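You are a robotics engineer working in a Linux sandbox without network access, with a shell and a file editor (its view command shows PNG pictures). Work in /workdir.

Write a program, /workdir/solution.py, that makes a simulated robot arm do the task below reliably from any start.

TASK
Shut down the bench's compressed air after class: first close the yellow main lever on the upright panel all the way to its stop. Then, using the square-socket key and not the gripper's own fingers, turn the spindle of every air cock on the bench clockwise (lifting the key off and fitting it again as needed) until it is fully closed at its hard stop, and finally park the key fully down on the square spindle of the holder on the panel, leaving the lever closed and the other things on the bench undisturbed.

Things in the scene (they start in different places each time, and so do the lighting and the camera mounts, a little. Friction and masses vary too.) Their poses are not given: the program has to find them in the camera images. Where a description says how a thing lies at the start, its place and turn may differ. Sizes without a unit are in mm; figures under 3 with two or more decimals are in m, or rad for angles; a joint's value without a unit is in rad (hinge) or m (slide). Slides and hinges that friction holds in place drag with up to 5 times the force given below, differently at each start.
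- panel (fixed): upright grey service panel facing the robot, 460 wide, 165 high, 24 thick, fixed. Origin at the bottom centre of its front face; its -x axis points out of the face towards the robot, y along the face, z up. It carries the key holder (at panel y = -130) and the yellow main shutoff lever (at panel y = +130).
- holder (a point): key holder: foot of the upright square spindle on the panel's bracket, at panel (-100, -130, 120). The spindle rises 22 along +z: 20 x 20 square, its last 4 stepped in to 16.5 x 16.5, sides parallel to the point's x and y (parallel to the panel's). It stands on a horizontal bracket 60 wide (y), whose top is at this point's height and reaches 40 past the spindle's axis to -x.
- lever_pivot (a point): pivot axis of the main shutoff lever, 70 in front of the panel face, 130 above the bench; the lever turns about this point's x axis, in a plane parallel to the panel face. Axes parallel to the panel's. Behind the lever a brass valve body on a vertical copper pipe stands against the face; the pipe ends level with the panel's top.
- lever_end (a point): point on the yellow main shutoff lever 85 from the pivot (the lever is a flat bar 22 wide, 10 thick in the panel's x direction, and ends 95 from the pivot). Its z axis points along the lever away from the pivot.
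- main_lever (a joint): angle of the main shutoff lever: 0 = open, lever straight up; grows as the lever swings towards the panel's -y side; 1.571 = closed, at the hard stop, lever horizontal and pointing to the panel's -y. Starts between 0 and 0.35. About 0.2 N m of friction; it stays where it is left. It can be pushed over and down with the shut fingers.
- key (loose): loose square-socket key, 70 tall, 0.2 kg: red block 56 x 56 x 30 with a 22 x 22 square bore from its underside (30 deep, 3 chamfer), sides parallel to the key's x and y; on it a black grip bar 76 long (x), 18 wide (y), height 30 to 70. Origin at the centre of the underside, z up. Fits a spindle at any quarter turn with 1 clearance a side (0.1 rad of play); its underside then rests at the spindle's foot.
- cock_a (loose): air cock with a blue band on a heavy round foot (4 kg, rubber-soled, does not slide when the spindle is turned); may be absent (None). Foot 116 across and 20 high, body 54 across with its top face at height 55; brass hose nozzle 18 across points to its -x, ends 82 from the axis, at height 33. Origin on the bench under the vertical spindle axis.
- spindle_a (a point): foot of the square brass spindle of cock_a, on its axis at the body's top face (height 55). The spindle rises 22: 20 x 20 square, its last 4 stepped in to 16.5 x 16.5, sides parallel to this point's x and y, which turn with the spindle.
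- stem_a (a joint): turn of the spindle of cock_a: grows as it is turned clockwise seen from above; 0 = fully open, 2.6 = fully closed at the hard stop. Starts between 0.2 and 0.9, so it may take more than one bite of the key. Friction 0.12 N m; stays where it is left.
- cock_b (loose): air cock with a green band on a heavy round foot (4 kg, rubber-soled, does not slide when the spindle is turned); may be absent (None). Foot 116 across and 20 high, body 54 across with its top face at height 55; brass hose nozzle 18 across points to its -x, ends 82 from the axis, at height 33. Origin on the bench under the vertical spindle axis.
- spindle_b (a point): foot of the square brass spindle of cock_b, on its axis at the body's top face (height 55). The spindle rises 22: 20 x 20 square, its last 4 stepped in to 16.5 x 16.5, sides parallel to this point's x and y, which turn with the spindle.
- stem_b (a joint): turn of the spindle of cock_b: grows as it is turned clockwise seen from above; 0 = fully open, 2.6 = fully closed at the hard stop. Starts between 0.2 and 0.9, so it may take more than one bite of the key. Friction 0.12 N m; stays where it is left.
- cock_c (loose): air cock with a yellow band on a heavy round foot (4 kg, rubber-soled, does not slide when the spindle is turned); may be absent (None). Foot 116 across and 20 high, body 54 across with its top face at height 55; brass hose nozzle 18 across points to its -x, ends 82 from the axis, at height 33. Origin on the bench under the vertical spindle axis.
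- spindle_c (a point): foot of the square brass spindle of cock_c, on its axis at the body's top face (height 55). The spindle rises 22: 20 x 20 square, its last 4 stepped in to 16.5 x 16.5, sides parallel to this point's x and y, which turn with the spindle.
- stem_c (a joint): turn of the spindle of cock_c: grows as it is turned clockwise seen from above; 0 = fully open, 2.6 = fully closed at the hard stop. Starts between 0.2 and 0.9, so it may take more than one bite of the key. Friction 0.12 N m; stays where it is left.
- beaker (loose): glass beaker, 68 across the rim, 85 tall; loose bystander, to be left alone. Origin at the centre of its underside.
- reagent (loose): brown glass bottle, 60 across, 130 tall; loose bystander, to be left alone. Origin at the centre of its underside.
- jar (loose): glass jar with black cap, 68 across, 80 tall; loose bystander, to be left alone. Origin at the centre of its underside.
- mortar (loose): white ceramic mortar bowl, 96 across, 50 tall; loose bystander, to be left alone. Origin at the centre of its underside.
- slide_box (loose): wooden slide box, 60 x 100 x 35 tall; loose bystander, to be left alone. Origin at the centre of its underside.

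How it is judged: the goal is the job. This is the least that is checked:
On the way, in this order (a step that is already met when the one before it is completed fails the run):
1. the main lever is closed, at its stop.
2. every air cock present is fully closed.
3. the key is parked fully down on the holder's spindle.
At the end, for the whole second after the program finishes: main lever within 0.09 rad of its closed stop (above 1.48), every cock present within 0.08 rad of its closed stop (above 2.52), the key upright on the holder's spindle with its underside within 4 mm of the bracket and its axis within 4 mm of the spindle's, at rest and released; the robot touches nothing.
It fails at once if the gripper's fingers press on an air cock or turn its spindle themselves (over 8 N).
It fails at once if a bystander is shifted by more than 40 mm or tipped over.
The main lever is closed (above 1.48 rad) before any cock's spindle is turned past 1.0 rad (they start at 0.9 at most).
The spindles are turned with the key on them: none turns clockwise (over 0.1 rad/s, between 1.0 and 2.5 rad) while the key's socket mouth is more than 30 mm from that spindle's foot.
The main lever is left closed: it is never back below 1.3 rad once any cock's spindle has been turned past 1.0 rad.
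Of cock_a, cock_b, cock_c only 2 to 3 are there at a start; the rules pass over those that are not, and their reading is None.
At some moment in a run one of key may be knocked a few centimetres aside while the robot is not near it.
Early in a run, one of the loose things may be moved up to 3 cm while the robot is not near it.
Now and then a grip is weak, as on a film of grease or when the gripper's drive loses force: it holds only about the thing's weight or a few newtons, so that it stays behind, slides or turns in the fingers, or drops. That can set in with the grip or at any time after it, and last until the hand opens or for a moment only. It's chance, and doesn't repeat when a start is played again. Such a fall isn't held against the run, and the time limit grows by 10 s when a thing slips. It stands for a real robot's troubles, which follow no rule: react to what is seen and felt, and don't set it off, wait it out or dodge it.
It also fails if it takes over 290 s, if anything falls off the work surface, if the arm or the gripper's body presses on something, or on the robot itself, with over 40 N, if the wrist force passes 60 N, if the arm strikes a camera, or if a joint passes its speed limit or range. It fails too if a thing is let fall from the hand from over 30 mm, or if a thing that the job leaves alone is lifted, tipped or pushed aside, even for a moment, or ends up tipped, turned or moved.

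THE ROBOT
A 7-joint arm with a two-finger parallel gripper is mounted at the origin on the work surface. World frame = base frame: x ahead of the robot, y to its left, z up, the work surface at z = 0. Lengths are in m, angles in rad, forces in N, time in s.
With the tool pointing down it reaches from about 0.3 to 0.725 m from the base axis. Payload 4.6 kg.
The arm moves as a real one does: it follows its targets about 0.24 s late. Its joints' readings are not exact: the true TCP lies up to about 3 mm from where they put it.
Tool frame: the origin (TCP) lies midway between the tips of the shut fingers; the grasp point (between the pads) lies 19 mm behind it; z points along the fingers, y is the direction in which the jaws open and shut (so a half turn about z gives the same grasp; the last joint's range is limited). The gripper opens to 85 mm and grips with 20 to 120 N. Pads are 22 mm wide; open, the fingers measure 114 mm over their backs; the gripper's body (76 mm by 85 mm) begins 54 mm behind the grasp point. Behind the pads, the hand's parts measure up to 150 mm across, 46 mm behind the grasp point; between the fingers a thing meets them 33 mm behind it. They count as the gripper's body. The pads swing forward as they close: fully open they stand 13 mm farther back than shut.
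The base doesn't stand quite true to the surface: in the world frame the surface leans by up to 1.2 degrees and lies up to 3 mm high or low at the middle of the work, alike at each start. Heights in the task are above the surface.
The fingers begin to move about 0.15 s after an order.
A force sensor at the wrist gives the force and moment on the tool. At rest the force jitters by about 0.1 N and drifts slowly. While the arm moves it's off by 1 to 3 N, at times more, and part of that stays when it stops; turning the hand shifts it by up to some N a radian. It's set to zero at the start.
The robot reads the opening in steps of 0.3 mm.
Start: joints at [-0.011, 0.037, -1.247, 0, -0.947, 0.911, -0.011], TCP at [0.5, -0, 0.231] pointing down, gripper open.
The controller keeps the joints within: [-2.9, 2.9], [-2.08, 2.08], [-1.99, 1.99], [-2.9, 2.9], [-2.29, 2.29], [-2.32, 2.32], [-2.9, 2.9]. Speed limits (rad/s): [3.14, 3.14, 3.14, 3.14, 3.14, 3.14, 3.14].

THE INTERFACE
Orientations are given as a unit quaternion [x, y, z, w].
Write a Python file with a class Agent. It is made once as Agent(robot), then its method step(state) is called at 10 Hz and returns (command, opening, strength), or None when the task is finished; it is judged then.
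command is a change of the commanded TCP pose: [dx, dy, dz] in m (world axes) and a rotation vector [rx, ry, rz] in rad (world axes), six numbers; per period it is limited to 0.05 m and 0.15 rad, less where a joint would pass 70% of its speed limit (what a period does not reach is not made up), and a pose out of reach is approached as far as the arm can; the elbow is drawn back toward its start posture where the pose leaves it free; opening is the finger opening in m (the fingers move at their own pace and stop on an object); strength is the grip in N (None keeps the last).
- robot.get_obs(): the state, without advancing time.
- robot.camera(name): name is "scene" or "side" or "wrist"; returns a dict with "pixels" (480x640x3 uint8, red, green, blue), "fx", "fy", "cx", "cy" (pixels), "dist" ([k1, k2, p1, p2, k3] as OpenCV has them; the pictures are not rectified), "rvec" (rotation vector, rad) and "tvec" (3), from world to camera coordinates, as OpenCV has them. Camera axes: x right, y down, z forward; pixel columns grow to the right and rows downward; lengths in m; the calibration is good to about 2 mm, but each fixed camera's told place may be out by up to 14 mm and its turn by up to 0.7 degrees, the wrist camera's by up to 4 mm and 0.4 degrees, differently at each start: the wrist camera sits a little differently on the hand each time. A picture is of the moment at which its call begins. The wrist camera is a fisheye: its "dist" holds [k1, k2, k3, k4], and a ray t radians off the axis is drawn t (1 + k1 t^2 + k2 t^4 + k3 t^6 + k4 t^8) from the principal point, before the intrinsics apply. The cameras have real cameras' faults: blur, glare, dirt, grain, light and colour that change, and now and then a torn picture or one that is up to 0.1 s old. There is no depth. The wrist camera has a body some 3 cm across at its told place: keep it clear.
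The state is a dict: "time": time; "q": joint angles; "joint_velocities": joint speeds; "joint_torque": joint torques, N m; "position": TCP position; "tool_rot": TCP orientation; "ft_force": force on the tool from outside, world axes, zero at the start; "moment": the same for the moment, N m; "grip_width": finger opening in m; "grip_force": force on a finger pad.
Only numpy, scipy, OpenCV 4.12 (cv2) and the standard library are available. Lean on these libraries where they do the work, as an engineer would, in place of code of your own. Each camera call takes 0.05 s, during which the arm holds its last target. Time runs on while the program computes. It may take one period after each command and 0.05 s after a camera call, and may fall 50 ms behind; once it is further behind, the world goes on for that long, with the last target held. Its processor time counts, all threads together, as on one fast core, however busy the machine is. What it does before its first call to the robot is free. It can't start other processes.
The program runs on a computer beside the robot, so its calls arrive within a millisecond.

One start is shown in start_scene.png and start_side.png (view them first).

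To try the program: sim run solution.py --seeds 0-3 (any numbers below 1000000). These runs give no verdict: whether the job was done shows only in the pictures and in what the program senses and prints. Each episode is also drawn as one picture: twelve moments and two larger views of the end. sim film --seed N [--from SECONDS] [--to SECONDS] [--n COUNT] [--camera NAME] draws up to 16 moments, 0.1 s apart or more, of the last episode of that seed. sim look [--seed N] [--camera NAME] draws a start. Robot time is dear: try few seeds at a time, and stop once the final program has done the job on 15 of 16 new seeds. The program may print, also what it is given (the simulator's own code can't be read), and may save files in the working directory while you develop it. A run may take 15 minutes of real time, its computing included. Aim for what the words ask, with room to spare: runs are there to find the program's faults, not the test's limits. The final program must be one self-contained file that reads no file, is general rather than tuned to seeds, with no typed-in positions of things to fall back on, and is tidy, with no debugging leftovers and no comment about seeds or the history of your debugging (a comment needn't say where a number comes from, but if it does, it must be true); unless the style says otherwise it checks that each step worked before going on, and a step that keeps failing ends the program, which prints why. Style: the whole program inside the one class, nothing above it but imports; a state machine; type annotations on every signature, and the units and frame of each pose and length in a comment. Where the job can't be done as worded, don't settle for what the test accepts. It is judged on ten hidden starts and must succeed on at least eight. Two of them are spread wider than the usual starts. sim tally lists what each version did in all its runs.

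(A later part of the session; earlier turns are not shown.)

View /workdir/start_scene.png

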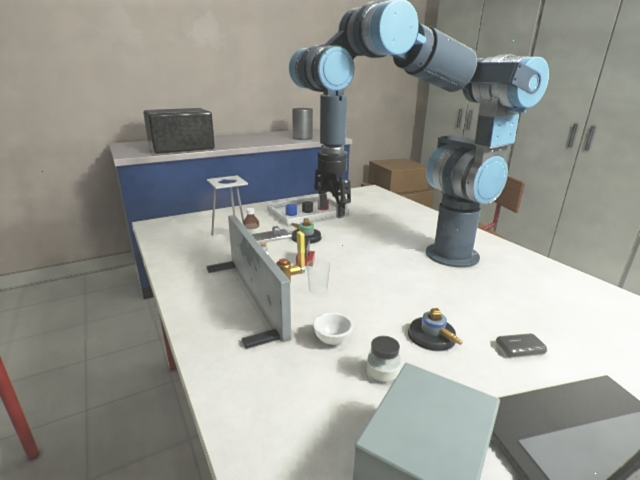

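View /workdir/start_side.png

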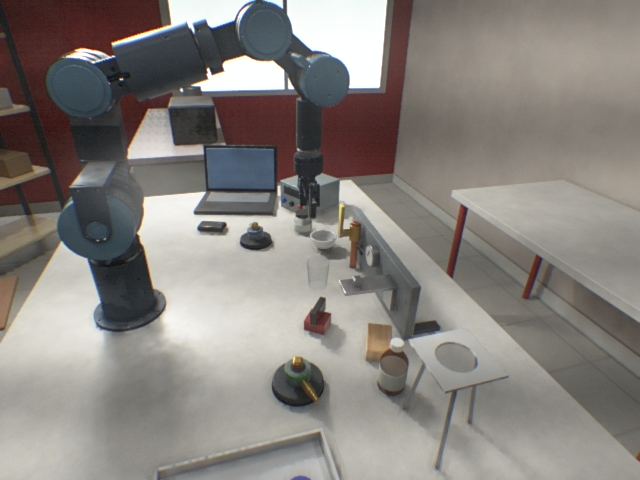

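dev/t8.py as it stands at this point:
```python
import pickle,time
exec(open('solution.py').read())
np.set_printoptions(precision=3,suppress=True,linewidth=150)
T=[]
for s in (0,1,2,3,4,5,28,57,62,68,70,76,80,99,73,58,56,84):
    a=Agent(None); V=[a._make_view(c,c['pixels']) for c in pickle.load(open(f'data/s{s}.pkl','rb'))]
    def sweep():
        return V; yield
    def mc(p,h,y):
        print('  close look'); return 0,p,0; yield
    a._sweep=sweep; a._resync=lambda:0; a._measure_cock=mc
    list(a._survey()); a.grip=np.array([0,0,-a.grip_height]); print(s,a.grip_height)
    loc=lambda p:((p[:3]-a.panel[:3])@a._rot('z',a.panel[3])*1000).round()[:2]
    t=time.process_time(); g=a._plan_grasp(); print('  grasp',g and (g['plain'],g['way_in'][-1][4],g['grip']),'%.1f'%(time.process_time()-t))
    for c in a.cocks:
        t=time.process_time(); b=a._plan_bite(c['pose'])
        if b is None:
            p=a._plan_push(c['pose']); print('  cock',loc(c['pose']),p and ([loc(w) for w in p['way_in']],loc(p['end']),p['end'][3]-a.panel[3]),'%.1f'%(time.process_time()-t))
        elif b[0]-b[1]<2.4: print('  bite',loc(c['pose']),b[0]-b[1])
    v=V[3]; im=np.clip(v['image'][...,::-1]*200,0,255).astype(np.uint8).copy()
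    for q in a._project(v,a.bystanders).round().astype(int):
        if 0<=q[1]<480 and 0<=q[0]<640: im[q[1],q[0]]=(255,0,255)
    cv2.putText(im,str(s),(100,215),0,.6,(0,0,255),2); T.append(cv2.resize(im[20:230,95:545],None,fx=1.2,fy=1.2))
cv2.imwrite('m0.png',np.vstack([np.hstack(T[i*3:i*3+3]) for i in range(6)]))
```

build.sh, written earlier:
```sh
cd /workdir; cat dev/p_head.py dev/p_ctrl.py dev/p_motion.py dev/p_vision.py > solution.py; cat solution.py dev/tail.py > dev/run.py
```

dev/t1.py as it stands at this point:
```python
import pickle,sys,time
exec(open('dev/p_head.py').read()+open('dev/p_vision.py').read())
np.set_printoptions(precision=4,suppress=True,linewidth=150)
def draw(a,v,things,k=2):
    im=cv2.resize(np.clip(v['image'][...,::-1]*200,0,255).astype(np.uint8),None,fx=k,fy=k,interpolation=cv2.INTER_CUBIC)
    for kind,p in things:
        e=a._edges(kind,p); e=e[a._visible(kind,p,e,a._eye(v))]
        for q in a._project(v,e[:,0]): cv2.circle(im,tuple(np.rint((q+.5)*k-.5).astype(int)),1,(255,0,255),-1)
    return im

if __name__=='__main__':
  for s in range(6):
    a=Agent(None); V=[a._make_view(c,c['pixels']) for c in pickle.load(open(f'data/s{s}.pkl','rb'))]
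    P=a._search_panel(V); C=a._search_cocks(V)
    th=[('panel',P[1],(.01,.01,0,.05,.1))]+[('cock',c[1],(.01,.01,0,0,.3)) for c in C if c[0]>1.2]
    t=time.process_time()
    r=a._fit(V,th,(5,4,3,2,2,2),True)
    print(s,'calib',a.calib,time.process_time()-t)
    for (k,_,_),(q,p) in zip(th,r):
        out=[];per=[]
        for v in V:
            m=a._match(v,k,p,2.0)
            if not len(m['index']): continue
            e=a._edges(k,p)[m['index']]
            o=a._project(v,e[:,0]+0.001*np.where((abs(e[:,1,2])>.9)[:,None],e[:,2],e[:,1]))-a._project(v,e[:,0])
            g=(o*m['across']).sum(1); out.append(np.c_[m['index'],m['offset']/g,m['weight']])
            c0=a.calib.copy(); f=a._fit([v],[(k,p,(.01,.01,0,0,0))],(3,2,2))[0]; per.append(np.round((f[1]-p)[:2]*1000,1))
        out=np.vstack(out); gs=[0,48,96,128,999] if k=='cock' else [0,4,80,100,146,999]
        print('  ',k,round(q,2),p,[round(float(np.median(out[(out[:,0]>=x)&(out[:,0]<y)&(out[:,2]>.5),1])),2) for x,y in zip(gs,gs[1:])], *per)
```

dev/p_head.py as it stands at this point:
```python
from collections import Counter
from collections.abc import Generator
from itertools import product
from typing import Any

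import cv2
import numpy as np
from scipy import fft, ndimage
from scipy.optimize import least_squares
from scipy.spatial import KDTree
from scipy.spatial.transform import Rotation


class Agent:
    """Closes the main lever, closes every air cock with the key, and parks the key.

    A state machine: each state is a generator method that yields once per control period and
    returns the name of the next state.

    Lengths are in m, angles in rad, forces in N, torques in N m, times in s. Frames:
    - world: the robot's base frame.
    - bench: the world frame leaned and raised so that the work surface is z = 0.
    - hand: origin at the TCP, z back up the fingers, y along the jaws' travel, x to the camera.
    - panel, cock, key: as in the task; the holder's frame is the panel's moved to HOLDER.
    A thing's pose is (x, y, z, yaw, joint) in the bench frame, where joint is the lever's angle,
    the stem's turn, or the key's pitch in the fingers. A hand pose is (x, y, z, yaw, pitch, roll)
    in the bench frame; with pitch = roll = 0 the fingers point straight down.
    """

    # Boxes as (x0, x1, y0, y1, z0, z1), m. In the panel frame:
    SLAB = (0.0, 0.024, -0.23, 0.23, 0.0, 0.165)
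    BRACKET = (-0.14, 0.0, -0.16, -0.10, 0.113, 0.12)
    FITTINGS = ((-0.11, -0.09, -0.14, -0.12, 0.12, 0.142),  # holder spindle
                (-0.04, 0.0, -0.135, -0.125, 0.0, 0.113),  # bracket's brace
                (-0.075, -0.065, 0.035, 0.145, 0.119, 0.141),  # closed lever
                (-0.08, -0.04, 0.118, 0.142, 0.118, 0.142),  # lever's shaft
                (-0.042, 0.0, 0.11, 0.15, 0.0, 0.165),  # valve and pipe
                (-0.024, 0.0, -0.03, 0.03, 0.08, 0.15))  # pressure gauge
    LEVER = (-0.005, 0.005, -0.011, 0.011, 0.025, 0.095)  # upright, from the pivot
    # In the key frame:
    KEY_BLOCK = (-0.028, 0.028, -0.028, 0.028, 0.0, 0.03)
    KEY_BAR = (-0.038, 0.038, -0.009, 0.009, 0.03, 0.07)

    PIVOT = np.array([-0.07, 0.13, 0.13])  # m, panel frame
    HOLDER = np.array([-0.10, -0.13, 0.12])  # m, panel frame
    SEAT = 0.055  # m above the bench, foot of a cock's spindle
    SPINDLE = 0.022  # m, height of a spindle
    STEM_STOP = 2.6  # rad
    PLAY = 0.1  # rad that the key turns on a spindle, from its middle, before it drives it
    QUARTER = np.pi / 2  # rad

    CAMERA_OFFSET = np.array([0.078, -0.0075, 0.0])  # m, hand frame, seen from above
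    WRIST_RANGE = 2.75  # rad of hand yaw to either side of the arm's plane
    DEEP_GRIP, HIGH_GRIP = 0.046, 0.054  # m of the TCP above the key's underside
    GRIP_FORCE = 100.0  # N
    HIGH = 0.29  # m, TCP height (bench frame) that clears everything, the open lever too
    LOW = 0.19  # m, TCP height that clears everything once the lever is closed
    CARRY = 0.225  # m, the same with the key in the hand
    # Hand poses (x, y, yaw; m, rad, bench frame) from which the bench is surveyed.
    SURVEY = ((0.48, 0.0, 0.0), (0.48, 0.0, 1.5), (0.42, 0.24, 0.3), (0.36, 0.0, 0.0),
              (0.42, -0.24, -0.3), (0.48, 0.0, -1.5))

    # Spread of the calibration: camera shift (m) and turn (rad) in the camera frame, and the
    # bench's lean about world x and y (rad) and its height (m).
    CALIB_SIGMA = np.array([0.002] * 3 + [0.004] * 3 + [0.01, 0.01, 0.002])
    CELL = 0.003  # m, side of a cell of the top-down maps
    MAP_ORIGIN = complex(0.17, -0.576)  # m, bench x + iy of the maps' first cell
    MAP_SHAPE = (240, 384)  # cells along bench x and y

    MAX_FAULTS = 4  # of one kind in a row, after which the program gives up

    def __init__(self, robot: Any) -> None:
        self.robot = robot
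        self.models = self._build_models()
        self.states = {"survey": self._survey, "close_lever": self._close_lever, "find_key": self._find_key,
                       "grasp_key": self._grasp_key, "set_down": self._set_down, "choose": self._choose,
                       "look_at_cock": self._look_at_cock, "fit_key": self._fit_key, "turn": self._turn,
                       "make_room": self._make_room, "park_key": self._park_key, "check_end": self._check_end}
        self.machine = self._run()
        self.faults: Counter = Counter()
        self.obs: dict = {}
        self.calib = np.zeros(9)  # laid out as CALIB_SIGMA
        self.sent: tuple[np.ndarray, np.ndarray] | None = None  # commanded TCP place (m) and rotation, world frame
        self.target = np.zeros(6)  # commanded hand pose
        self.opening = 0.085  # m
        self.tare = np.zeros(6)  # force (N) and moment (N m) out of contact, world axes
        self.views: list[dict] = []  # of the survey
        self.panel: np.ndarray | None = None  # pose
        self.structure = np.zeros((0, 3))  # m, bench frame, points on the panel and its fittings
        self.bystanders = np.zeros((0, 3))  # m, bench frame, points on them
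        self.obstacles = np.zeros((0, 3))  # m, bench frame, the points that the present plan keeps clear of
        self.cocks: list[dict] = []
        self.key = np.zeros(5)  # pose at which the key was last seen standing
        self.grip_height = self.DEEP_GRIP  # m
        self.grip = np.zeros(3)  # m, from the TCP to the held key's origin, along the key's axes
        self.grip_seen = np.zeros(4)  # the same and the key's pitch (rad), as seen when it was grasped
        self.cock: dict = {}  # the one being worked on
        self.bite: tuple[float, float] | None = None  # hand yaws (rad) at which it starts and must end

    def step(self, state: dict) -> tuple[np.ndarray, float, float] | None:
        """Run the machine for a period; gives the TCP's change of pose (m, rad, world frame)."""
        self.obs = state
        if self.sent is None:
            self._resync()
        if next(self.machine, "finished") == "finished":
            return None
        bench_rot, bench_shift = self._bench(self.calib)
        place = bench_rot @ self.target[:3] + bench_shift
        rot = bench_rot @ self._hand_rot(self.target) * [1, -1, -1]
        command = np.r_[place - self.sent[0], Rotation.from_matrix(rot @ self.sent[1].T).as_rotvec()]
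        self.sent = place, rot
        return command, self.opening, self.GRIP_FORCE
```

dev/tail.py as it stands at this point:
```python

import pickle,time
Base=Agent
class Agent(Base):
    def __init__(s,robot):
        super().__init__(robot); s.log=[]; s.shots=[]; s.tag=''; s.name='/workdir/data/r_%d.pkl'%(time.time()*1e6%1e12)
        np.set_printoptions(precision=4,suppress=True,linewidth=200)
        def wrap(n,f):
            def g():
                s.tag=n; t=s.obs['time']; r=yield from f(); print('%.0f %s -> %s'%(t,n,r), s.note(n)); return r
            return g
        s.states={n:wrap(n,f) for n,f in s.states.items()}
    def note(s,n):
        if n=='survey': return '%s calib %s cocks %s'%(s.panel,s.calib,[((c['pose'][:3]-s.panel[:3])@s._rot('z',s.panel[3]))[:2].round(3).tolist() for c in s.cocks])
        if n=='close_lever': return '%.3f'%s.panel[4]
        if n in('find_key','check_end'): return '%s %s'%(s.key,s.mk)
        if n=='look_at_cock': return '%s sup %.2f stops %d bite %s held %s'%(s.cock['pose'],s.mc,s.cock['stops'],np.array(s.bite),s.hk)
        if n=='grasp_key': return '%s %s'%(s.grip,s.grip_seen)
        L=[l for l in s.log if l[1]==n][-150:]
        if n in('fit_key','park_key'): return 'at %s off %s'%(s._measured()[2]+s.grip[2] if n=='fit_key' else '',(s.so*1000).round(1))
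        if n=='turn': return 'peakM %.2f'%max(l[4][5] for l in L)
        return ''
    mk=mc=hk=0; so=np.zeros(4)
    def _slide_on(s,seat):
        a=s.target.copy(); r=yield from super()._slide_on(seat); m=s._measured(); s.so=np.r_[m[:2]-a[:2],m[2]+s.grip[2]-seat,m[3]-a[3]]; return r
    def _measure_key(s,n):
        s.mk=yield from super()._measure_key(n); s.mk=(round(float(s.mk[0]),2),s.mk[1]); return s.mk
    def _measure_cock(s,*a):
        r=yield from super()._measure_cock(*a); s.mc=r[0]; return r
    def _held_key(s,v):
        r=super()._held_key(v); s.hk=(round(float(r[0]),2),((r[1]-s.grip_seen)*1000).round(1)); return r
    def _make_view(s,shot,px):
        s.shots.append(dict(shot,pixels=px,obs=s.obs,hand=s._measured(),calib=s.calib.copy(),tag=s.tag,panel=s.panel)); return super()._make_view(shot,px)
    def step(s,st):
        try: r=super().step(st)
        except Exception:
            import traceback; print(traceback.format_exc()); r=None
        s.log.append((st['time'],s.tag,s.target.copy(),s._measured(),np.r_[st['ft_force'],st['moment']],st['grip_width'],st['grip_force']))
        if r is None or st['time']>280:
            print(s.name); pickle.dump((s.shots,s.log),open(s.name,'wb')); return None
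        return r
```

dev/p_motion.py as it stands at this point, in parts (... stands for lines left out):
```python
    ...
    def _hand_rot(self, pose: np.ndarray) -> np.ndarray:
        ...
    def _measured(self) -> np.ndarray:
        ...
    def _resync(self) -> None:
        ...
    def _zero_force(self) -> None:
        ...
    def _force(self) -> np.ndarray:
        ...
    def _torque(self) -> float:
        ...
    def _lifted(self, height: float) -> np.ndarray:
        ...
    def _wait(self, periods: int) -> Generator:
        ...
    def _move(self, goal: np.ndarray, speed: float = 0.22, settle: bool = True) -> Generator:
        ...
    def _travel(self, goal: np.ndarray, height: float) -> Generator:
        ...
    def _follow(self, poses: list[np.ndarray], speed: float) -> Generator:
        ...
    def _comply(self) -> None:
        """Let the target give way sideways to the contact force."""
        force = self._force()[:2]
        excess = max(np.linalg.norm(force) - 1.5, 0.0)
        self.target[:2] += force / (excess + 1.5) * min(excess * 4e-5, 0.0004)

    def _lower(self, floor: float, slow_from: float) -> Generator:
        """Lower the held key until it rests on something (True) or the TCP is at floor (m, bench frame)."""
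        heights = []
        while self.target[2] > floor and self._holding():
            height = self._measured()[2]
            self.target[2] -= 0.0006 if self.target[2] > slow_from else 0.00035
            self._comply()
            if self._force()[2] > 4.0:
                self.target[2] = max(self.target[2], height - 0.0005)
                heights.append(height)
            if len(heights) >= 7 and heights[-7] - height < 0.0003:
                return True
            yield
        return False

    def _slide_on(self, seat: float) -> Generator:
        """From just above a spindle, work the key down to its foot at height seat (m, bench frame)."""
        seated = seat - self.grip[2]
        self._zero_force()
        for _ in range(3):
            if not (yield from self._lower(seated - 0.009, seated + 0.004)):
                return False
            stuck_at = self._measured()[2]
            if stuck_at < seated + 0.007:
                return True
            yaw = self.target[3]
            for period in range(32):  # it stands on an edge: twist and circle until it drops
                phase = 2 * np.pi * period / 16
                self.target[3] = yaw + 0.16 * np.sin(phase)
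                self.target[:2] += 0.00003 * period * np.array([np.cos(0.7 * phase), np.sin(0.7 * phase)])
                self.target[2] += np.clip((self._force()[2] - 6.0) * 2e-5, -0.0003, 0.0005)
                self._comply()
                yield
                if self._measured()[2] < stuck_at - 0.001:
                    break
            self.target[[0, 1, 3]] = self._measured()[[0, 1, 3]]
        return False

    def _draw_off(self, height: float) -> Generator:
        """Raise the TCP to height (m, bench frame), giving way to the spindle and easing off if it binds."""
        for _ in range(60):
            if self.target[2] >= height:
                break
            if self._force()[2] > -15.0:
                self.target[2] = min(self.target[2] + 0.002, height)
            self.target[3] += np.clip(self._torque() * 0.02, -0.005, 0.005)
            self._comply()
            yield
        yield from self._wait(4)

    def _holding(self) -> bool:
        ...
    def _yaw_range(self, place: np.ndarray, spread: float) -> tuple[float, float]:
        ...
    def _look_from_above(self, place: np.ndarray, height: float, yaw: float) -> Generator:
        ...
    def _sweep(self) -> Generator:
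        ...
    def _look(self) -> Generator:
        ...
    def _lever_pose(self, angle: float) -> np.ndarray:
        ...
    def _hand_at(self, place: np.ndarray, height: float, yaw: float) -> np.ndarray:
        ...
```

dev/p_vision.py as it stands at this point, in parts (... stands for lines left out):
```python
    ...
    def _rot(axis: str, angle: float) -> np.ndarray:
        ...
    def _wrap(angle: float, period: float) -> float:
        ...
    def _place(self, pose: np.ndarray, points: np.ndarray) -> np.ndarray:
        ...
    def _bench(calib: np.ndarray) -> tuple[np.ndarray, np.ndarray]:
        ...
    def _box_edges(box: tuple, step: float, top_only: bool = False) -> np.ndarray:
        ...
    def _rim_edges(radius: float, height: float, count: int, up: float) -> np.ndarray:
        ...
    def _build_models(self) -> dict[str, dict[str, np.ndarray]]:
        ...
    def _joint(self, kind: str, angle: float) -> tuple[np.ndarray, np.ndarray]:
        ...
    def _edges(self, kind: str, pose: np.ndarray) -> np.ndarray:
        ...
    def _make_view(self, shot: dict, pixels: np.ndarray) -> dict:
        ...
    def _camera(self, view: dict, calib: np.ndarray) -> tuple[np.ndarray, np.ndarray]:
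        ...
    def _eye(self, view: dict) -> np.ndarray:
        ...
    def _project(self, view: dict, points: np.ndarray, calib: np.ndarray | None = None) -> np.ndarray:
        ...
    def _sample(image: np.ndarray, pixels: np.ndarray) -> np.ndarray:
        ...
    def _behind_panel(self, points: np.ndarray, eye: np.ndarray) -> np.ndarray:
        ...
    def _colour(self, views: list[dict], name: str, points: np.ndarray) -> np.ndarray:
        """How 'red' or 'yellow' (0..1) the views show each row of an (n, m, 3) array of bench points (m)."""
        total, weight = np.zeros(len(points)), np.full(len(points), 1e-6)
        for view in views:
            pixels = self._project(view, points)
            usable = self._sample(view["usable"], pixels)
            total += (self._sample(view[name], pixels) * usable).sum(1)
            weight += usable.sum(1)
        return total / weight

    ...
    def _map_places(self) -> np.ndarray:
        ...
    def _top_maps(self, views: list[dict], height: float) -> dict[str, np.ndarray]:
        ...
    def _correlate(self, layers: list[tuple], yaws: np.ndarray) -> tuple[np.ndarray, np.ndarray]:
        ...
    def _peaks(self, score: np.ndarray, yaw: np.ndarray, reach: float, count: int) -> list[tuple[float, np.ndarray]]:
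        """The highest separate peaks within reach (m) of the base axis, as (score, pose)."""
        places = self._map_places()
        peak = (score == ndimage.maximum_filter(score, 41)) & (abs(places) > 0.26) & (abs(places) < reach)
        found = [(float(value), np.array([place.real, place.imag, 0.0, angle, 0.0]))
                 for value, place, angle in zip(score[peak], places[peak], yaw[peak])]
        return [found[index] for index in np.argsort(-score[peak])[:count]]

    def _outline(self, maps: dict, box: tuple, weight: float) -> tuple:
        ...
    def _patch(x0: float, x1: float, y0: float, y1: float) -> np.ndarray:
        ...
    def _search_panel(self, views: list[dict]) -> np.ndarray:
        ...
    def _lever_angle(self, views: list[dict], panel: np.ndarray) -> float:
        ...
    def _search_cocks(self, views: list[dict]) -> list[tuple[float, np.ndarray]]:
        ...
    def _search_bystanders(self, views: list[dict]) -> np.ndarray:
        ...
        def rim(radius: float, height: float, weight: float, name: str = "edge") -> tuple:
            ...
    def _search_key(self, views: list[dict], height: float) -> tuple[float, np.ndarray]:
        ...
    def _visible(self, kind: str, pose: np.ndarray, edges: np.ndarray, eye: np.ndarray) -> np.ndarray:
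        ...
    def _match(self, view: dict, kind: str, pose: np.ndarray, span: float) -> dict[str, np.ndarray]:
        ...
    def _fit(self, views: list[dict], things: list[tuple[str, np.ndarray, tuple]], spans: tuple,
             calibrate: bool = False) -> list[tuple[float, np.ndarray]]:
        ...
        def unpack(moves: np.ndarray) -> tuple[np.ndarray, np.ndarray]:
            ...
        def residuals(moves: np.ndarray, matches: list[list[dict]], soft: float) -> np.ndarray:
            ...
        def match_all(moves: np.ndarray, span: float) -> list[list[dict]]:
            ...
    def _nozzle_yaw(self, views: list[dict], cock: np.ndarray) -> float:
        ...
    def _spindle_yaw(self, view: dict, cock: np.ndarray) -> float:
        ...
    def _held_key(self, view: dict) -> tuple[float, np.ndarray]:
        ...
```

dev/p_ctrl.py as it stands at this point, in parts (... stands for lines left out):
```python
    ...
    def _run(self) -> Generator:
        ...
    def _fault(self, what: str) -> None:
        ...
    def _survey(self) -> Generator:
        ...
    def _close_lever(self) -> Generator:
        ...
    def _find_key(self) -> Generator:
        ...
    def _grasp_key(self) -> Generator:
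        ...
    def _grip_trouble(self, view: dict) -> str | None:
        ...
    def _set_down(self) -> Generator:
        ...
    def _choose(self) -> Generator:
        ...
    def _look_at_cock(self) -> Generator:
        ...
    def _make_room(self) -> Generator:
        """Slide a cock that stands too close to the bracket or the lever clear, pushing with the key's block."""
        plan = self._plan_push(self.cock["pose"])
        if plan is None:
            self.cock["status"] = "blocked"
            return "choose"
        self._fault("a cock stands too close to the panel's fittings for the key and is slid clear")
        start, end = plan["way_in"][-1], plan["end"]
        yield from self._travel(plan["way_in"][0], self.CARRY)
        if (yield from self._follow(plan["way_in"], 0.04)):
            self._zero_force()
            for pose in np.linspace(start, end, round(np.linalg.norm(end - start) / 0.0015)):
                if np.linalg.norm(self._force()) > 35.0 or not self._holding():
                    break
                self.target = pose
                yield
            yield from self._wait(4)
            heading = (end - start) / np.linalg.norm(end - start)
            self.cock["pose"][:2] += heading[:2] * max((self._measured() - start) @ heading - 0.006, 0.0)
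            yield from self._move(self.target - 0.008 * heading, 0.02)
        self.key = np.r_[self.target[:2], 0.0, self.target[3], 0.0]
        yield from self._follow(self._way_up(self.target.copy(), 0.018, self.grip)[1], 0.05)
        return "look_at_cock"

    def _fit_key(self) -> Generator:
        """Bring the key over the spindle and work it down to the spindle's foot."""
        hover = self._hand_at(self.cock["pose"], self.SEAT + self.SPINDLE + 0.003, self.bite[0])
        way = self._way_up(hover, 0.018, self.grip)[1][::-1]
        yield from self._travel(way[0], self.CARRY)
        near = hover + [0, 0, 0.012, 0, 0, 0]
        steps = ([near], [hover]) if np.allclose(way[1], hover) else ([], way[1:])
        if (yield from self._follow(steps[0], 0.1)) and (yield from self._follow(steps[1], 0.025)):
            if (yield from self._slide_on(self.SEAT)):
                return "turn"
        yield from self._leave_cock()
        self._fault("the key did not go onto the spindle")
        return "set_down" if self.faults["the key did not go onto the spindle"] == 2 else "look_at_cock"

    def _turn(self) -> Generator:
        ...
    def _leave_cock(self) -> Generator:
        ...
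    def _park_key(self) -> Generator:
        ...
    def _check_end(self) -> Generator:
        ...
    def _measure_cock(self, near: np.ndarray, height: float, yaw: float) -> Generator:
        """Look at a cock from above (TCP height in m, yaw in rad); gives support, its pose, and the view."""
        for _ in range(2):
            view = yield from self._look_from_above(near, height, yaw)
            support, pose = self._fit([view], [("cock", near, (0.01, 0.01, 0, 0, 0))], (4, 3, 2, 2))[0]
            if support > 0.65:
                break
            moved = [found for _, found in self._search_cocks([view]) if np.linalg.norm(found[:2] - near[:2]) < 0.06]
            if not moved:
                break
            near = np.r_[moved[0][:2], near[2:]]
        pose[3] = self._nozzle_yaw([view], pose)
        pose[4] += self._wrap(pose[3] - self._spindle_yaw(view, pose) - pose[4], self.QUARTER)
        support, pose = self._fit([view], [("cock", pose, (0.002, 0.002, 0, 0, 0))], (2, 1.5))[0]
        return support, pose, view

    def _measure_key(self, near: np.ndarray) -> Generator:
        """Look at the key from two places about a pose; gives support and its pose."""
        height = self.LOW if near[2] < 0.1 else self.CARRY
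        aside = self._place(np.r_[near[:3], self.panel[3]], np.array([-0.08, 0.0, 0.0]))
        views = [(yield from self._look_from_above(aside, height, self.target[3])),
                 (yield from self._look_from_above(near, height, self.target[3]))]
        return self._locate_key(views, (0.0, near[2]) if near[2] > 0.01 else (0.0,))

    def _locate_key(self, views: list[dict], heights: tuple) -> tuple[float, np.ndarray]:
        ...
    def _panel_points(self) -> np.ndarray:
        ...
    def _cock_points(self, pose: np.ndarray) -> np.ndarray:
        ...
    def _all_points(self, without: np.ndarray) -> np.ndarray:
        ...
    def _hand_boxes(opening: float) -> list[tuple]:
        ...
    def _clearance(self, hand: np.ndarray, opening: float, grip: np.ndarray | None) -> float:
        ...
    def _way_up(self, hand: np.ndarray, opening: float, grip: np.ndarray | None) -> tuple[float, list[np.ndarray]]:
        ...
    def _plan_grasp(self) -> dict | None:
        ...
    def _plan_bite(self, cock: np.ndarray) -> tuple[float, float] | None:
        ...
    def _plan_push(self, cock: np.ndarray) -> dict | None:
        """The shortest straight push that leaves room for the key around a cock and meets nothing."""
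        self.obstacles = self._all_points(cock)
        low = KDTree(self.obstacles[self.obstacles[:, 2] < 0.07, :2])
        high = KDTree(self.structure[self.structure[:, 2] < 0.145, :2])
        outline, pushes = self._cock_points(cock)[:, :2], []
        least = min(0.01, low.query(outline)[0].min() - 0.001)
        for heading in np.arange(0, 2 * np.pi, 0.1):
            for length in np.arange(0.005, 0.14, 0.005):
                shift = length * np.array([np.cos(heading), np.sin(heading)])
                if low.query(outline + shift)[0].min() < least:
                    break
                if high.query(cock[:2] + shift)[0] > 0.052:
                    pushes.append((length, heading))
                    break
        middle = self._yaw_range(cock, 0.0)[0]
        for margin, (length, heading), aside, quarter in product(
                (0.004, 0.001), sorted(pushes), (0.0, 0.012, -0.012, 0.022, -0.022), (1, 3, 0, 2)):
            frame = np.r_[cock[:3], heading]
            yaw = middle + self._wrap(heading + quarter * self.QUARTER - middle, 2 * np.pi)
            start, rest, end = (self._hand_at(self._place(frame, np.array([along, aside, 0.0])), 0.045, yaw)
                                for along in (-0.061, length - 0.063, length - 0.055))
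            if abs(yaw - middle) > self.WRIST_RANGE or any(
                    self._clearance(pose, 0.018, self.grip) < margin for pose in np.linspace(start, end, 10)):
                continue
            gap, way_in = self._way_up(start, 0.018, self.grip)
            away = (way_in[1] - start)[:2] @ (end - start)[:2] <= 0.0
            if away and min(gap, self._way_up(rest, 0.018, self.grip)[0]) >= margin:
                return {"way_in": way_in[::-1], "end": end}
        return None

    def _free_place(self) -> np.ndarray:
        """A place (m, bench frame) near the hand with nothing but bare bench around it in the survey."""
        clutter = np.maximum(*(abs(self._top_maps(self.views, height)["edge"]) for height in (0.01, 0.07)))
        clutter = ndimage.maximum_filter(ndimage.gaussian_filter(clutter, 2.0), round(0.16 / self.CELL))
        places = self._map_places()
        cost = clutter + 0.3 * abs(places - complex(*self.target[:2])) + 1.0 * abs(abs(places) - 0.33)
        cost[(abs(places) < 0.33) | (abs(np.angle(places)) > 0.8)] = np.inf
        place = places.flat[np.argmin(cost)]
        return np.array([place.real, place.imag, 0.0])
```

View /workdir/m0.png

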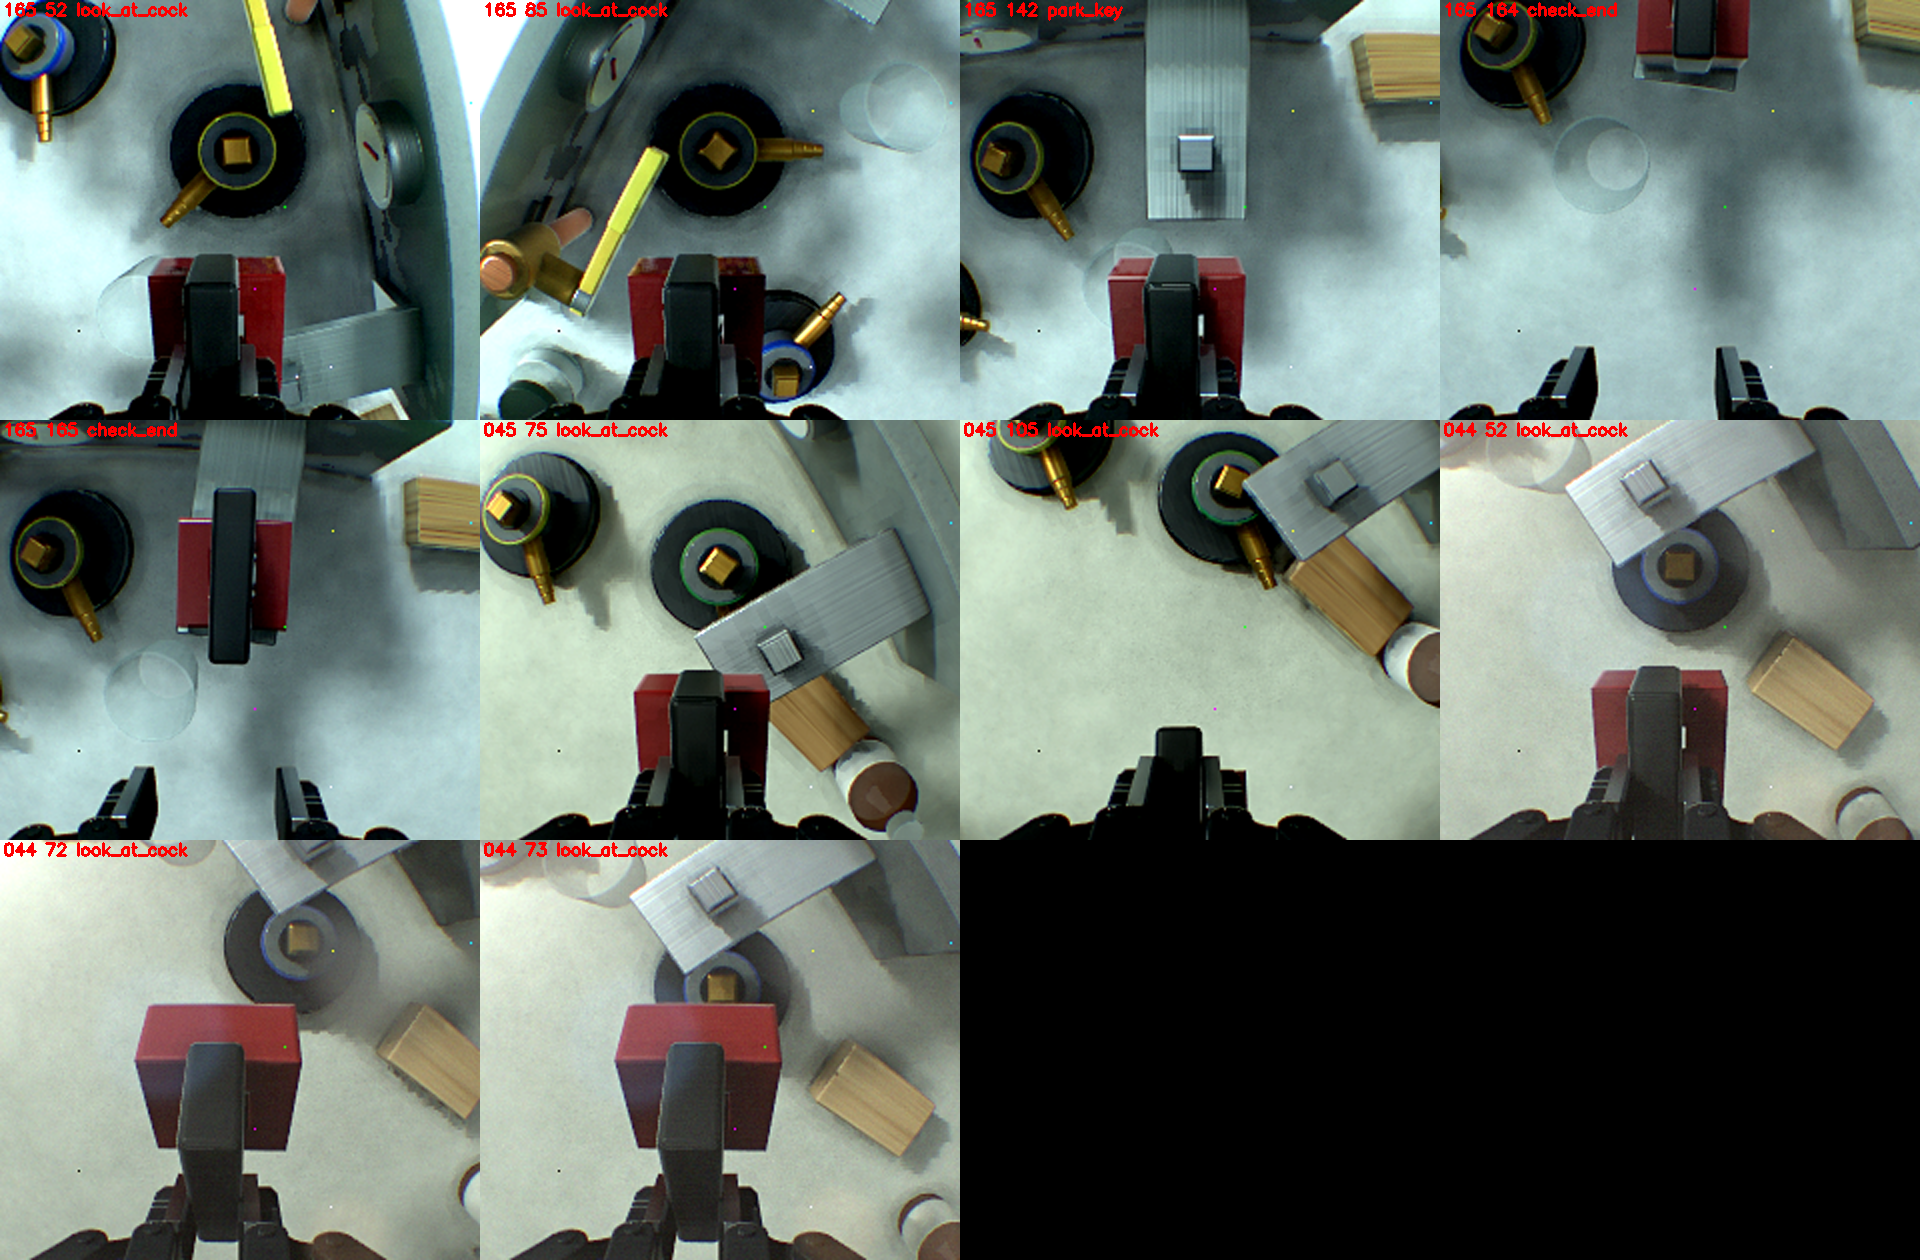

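```bash
cd /workdir; python3 - <<'E'
s=open('dev/p_head.py').read()
s=s.replace("GRIP_FORCE = 100.0  # N","GRIP_FORCE = 120.0  # N\n    SENSOR_HEIGHT = 0.2  # m from the TCP up to the point about which the wrist's moment is given")
open('dev/p_head.py','w').write(s)

s=open('dev/p_motion.py').read()
a=s.index("    def _slide_on"); b=s.index("    def _draw_off")
s=s[:a]+'''    def _wrench(self) -> Generator:
        """Force (N) and moment (N m) in world axes, averaged over three periods."""
        total = np.zeros(6)
        for _ in range(3):
            total += np.r_[self.obs["ft_force"], self.obs["moment"]] / 3
            yield
        return total

    def _slide_on(self, seat: float) -> Generator:
        """From just above a spindle, work the key down to its foot at height seat (m, bench frame).

        If the key stands on an edge, the wrist's moment shows on which side, and the key hops that way.
        """
        seated, yaw = seat - self.grip[2], self.target[3]
        self._zero_force()
        for twist in (0.0, 0.0, 0.0, 0.12, 0.12, -0.12, -0.12, 0.0):
            if not (yield from self._lower(seated - 0.009, seated + 0.004)):
                return False
            stuck = self._measured()
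            if stuck[2] < seated + 0.007:
                return True
            loaded = yield from self._wrench()
            self.target[2] = stuck[2] + 0.0012
            yield from self._wait(5)
            self.tare = yield from self._wrench()
            force, moment = np.split(loaded - self.tare, 2)
            moment -= np.cross([0.0, 0.0, self.grip[2] - self.SENSOR_HEIGHT], force)
            side = np.array([-moment[1], moment[0]])
            self.target[:2] += 0.0014 * side / (np.linalg.norm(side) + 1e-9)
            self.target[3] = yaw + twist
            yield from self._wait(3)
        return False

'''+s[b:]
s=s.replace('''        """Let the target give way sideways to the contact force."""
''','''        """Let the target give way sideways to the contact force."""
''')
s=s.replace('''            self._comply()
            if self._force()[2] > 4.0:''','''            self.target[3] += np.clip(self._torque() * 0.02, -0.005, 0.005) * (abs(self._torque()) > 0.08)
            self._comply()
            if self._force()[2] > 4.0:''').replace("len(heights) >= 7 and heights[-7]","len(heights) >= 6 and heights[-6]")
open('dev/p_motion.py','w').write(s)

s=open('dev/p_vision.py').read()
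s=s.replace('''            usable = self._sample(view["usable"], pixels)
''','''            usable = self._sample(view["usable"], pixels)
            if points[..., 2].max() < self.BRACKET[4]:
                usable = usable * ~self._behind_panel(points, self._eye(view))
''').replace("np.full(len(points), 1e-6)","np.full(len(points), 3.0)")
open('dev/p_vision.py','w').write(s)

s=open('dev/p_ctrl.py').read()
a=s.index("        start, end = plan[\"way_in\"][-1]"); b=s.index("    def _fit_key")
s=s[:a]+'''        start, end = plan["way_in"][-1], plan["end"]
        length = np.linalg.norm(end - start)
        yield from self._travel(plan["way_in"][0], self.CARRY)
        self.key = np.r_[start[:2], 0.0, start[3], 0.0]
        if (yield from self._follow(plan["way_in"], 0.05)):
            self._zero_force()
            for period, pose in enumerate(np.linspace(start, end, round(length / 0.0015)), 1):
                if np.linalg.norm(self._force()) > 38.0 or not self._holding():
                    break
                if period % 7 == 0:
                    support, seen = self._held_key((yield from self._look()))
                    if support < 0.3 or abs(seen[3] - self.grip_seen[3]) > 0.12:
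                        break
                self.target = pose
                yield
            yield from self._wait(4)
            heading = (end - start) / length
            self.cock["pose"][:2] += heading[:2] * max((self._measured() - start) @ heading - 0.006, 0.0)
            yield from self._move(self.target - 0.013 * heading, 0.02)
        yield from self._follow(self._way_up(self.target.copy(), 0.018, self.grip)[1], 0.06)
        return "look_at_cock"

'''+s[b:]
s=s.replace('''            moved = [found for _, found in self._search_cocks([view]) if np.linalg.norm(found[:2] - near[:2]) < 0.06]
''','''            others = [cock["pose"] for cock in self.cocks if cock is not self.cock]
            moved = [found for _, found in self._search_cocks([view]) if np.linalg.norm(found[:2] - near[:2]) < 0.12
                     and all(np.linalg.norm(found[:2] - other[:2]) > 0.08 for other in others)]
''')
s=s.replace('''        pose[3] = self._nozzle_yaw([view], pose)
''','''        if not self._behind_panel(self._place(pose, np.array([[-0.055, 0.0, 0.034]])), self._eye(view))[0]:
            pose[3] = self._nozzle_yaw([view], pose)
''')
s=s.replace('''        aside = self._place(np.r_[near[:3], self.panel[3]], np.array([-0.08, 0.0, 0.0]))
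''','''        offset = [-0.08, 0.0, 0.0] if np.linalg.norm(near[:2]) > 0.45 else [0.0, -0.08 * np.sign(near[1]), 0.0]
        aside = self._place(np.r_[near[:3], self.panel[3]], np.array(offset))
''')
s=s.replace("abs(abs(places) - 0.33)","abs(places)").replace("abs(places) < 0.33","abs(places) < 0.35")
a=s.index("        middle = self._yaw_range(cock, 0.0)[0]"); b=s.index("    def _free_place")
s=s[:a]+'''        middle = self._yaw_range(cock, 0.0)[0]
        # The lower the key, the less the push twists it in the fingers; the highest clears the nozzle.
        for (margin, height), (length, heading), aside, quarter in product(
                ((0.003, 0.034), (0.003, 0.045), (0.001, 0.045)), sorted(pushes),
                (0.0, 0.012, -0.012, 0.021, -0.021), (1, 3, 0, 2)):
            frame = np.r_[cock[:3], heading]
            yaw = middle + self._wrap(heading + quarter * self.QUARTER - middle, 2 * np.pi)
            nozzle = (self._cock_points(cock)[-30:] - cock[:3]) @ self._rot("z", heading)
            on_nozzle = ((nozzle[:, 0] < -0.02) & (abs(nozzle[:, 1] - aside) < 0.036)).any()
            if abs(yaw - middle) > self.WRIST_RANGE or (on_nozzle and height < 0.045):
                continue
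            start, rest, end = (self._hand_at(self._place(frame, np.array([along, aside, 0.0])), height, yaw)
                                for along in (-0.061, length - 0.063, length - 0.05))
            if any(self._clearance(pose, 0.018, self.grip) < margin for pose in np.linspace(start, end, 10)):
                continue
            gap, way_in = self._way_up(start, 0.018, self.grip)
            from_behind = (way_in[1] - start)[:2] @ (end - start)[:2] <= 0.0
            if from_behind and min(gap, self._way_up(rest, 0.018, self.grip)[0]) >= margin:
                return {"way_in": way_in[::-1], "end": end}
        return None

'''+s[b:]
s=s.replace('''            nozzle = (self._cock_points(cock)[-30:] - cock[:3]) @ self._rot("z", heading)
            on_nozzle = ((nozzle[:, 0] < -0.02) & (abs(nozzle[:, 1] - aside) < 0.036)).any()
''','''            nozzle = -np.exp(1j * (cock[3] - heading)) * np.linspace(0.03, 0.082, 8)
            on_nozzle = ((nozzle.real < -0.012) & (abs(nozzle.imag - aside) < 0.043)).any()
''')
open('dev/p_ctrl.py','w').write(s)
s=open('dev/tail.py').read()
s=s.replace("        a=s.target.copy(); r=yield","        s.hops=0; a=s.target.copy(); r=yield").replace("m[3]-a[3]]; return r","m[3]-a[3],s.hops/2000]; return r\n    def _wrench(s):\n        s.hops+=1; return (yield from super()._wrench())")
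s=s.replace("        if n=='grasp_key'","        if n=='make_room': return str(s.hk)\n        if n=='grasp_key'").replace("r=yield from f(); print(","r=yield from f(); n=='choose' or print(")
open('dev/tail.py','w').write(s)
E
sh dev/build.sh; OMP_NUM_THREADS=1 OPENBLAS_NUM_THREADS=1 python3 dev/t8.py | grep -A0 -B2 cock;  sim run dev/run.py --seeds 1,28,73,70
```

```text
28 0.054
  grasp (True, np.float64(0.0), array([-0.   ,  0.   , -0.054])) 0.0
  cock [-108. -179.] ([array([ -46., -198.]), array([ -46., -198.]), array([ -46., -198.])], array([-137., -200.]), np.float64(0.02601564081852465)) 0.3
--
62 0.054
  grasp (True, np.float64(0.0), array([ 0.   ,  0.   , -0.054])) 0.0
  cock [-106.  -98.] None 2.3
--
70 0.054
  grasp (True, np.float64(0.0), array([ 0.   ,  0.   , -0.054])) 0.0
  cock [-112. -169.] ([array([ -56., -201.]), array([ -56., -201.]), array([ -56., -201.])], array([-150., -183.]), np.float64(-0.18422988883929048)) 2.2
--
73 0.054
  grasp (True, np.float64(0.0), array([ 0.   ,  0.   , -0.054])) 0.0
  cock [-105.  -74.] None 2.1
58 0.054
  grasp (True, np.float64(0.0), array([ 0.   ,  0.   , -0.054])) 0.0
  cock [-144.  -74.] ([array([-57., -58.]), array([-57., -58.]), array([-82., -58.])], array([-132.,  -54.]), np.float64(-0.06989313913336254)) 1.5
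56 0.054
  grasp (True, np.float64(0.0), array([ 0.   ,  0.   , -0.054])) 0.0
  cock [-107.   52.] ([array([-131.,  123.]), array([-131.,  123.]), array([-122.,  115.])], array([-128.,   49.]), np.float64(-0.0956531521450258)) 0.7
seed 1: ran (152.07 s, 3.38 s of it while the program computed)
  peaks (forces smoothed over 0.04 s; joint_speed as a share of its limit): {'wrist_N': 31.37, 'joint_speed': 0.49}
  printed:
    0 survey -> close_lever [0.637  0.0635 0.     0.0071 0.1729] calib [-0.0005  0.0019 -0.0006 -0.0007 -0.0051  0.0021 -0.0018  0.0088  0.0012] cocks [[-0.098, 0.018], [-0.236, 0.149]]
    14 close_lever -> find_key 1.536
    30 find_key -> grasp_key [ 0.4994 -0.1984  0.      1.8148  0.    ] (0.9, array([ 0.4994, -0.1984,  0.    ,  1.8148,  0.    ]))
    34 grasp_key -> choose [-0.     0.    -0.054] [ 0.0006  0.0008 -0.0544  0.0083]
    47 look_at_cock -> fit_key [0.5388 0.0803 0.     0.56   0.7094] sup 0.82 stops 0 bite [-0.1494 -1.902 ] held (0.81, array([ 0.1, -0.4, -0.4, -7.4]))
    51 fit_key -> turn at 0.05383965473751432 off [-1.2 -0.4 -1.2 59.4  1. ]
    69 turn -> look_at_cock peakM 0.35
    78 look_at_cock -> fit_key [0.5388 0.0799 0.     0.54   2.2973] sup 0.85 stops 0 bite [-0.1865 -0.8892] held (0.79, array([-0.4, -0. , -0.1, 16.1]))
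    80 fit_key -> turn at 0.053856716290134575 off [-0.8  0.2 -1.1 -9.5  1. ]
    97 turn -> look_at_cock peakM 0.47
    104 look_at_cock -> choose [0.5388 0.0801 0.     0.54   2.6022] sup 0.87 stops 1 bite [-0.1865 -0.8892] held (0.74, array([-0.6, -0.3, -1.1, 10.8]))
    105 look_at_cock -> fit_key [0.3993 0.2115 0.     1.4    0.8712] sup 0.87 stops 0 bite [ 2.0996 -0.0292] held (0.77, array([ 0.2, -0.1, -0.1, -6. ]))
    109 fit_key -> turn at 0.0508413983323004 off [ 0.5 -0.2 -4.2 23.7  0. ]
    120 turn -> look_at_cock peakM 0.66
    129 look_at_cock -> choose [0.399  0.2115 0.     1.4    2.596 ] sup 0.88 stops 1 bite [ 2.0996 -0.0292] held (0.73, array([-0.2,  0. ,  1.3, -2.5]))
    131 park_key -> check_end at  off [-1.6 -0.3  0.2  0.1  1. ]
    147 check_end -> done [ 0.5379 -0.0673  0.12    0.0071  0.    ] (0.84, array([ 0.5373, -0.0665,  0.12  ,  0.012 ,  0.    ]))
    /workdir/data/r_218527154328.pkl
seed 28: ran (96.85 s, 3.6 s of it while the program computed)
  peaks (forces smoothed over 0.04 s; joint_speed as a share of its limit): {'wrist_N': 25.51, 'joint_speed': 0.49}
  printed:
    0 survey -> close_lever [0.674  0.0839 0.     0.0324 0.0944] calib [ 0.0008 -0.0011 -0.001   0.0049 -0.004   0.0066 -0.0054  0.0025  0.0006] cocks [[-0.108, -0.179], [-0.199, 0.093], [-0.09, 0.282]]
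    14 close_lever -> find_key 1.552
    30 find_key -> grasp_key [ 0.4862 -0.3472  0.      1.575   0.    ] (0.82, array([ 0.4862, -0.3472,  0.    ,  1.575 ,  0.    ]))
    35 grasp_key -> choose [-0.     0.    -0.054] [-0.0004  0.0009 -0.0538  0.0276]
    48 look_at_cock -> make_room [ 0.5715 -0.0989  0.      4.44    0.3104] sup 0.84 stops 0 bite None held (0.77, array([  0.3,  -0. ,  -0.9, -15.4]))
    53 s: a cock stands too close to the panel's fittings for the key and is slid clear
    53 make_room -> look_at_cock (0.18, array([  1.1,  -0.1,   0.3, -27.7]))
    65 look_at_cock -> make_room [ 0.5714 -0.0989  0.      4.44    0.3172] sup 0.78 stops 0 bite None held (0.79, array([  0.2,   0. ,  -1. , -15.9]))
    67 s: a cock stands too close to the panel's fittings for the key and is slid clear
    67 make_room -> look_at_cock (0.16, array([-0.8, -1. , -4.4,  5.8]))
    79 look_at_cock -> make_room [ 0.5714 -0.099   0.      4.44    0.3231] sup 0.75 stops 0 bite None held (0.77, array([  0.2,   0. ,  -1. , -15.1]))
    81 s: a cock stands too close to the panel's fittings for the key and is slid clear
    81 make_room -> look_at_cock (0.17, array([  1.9,  -0. ,   0.3, -11.4]))
    93 look_at_cock -> make_room [ 0.5714 -0.0989  0.      4.44    0.3185] sup 0.78 stops 0 bite None held (0.78, array([  0.2,   0. ,  -1. , -15.7]))
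    95 s: a cock stands too close to the panel's fittings for the key and is slid clear
    Gave up in state make_room at 95 s: a cock stands too close to the panel's fittings for the key and is slid clear, 4 times
    /workdir/data/r_218527158335.pkl
seed 73: ran (95.54 s, 6.14 s of it while the program computed)
  peaks (forces smoothed over 0.04 s; joint_speed as a share of its limit): {'wrist_N': 22.69, 'joint_speed': 0.49}
  printed:
    0 survey -> close_lever [ 0.6889 -0.0908  0.     -0.0977  0.1452] calib [ 0.0015 -0.0013 -0.0018  0.0011 -0.0092  0.0075 -0.0083 -0.0021  0.0013] cocks [[-0.216, 0.054], [-0.105, -0.074]]
    14 close_lever -> find_key 1.577
    29 find_key -> grasp_key [0.5055 0.3154 0.     1.8763 0.    ] (0.86, array([0.5055, 0.3154, 0.    , 1.8763, 0.    ]))
    33 grasp_key -> choose [ 0.     0.    -0.054] [-0.0032 -0.0001 -0.0549 -0.0114]
    49 look_at_cock -> fit_key [ 0.4795 -0.0161  0.      1.22    0.2739] sup 0.88 stops 0 bite [ 0.9461 -1.78  ] held (0.79, array([ 1.5, -0. , -1.7, 21.9]))
    51 fit_key -> turn at 0.05551143656110142 off [ 0.3 -0.   0.5 -0.3  0. ]
    61 turn -> look_at_cock peakM 0.55
    70 look_at_cock -> choose [ 0.4791 -0.0162  0.      1.2     2.5931] sup 0.93 stops 1 bite [ 0.9461 -1.78  ] held (0.82, array([ 1.6,  0. , -1. , 21.9]))
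    72 look_at_cock -> make_room [ 0.5774 -0.1551  0.      1.12    0.8063] sup 0.90 stops 0 bite None held (0.8, array([ 1.4, -0. , -1.9, 21.6]))
    75 make_room -> choose (0.8, array([ 1.4, -0. , -1.9, 21.6]))
    78 park_key -> check_end at  off [ 0.2 -0.1  1.5 -0.2  0. ]
    Gave up in state check_end at 94 s: the cock at [ 0.577 -0.155] m is still open: it stands so close to the panel's fittings that the key cannot turn it
    /workdir/data/r_218527130322.pkl
seed 70: ran (93.83 s, 5.23 s of it while the program computed)
  peaks (forces smoothed over 0.04 s; joint_speed as a share of its limit): {'wrist_N': 35.15, 'joint_speed': 0.51}
  printed:
    0 survey -> close_lever [ 0.5964  0.0573  0.     -0.0574  0.214 ] calib [-0.     -0.0004 -0.002  -0.0025 -0.0086  0.0099 -0.0046  0.0017  0.0018] cocks [[-0.165, 0.015], [-0.112, -0.169]]
    14 close_lever -> find_key 1.554
    30 find_key -> grasp_key [0.3252 0.3541 0.     2.0559 0.    ] (0.83, array([0.3252, 0.3541, 0.    , 2.0559, 0.    ]))
    34 grasp_key -> choose [ 0.     0.    -0.054] [-0.0012  0.0006 -0.059   0.011 ]
    48 look_at_cock -> fit_key [0.4327 0.0821 0.     0.34   0.3449] sup 0.86 stops 0 bite [ 1.5659 -1.0892] held (0.85, array([ -2. ,  -0.2,   0.9, -32.7]))
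    51 fit_key -> turn at 0.05752881842618091 off [ 0.3  0.   2.5 -0.2  0. ]
    60 turn -> look_at_cock peakM 0.86
    69 look_at_cock -> choose [0.4326 0.0818 0.     0.3    2.5744] sup 0.88 stops 1 bite [ 1.5659 -1.0892] held (0.84, array([-0.6, -0. , -0.8, -6.3]))
    72 look_at_cock -> make_room [ 0.4749 -0.1046  0.      2.28    0.7398] sup 0.81 stops 0 bite None held (0.78, array([ -1.5,  -0. ,  -0.9, -26.6]))
    75 make_room -> choose (0.78, array([ -1.5,  -0. ,  -0.9, -26.6]))
    77 park_key -> check_end at  off [0.1 0.3 3.8 0.3 0. ]
    Gave up in state check_end at 92 s: the cock at [ 0.475 -0.105] m is still open: it stands so close to the panel's fittings that the key cannot turn it
    /workdir/data/r_218527090050.pkl
seed 1 drawn, picture: /workdir/pics/film_32_1.png
seed 28 drawn, picture: /workdir/pics/film_32_28.png
seed 70 drawn, picture: /workdir/pics/film_32_70.png
seed 73 drawn, picture: /workdir/pics/film_32_73.png
4 run
```

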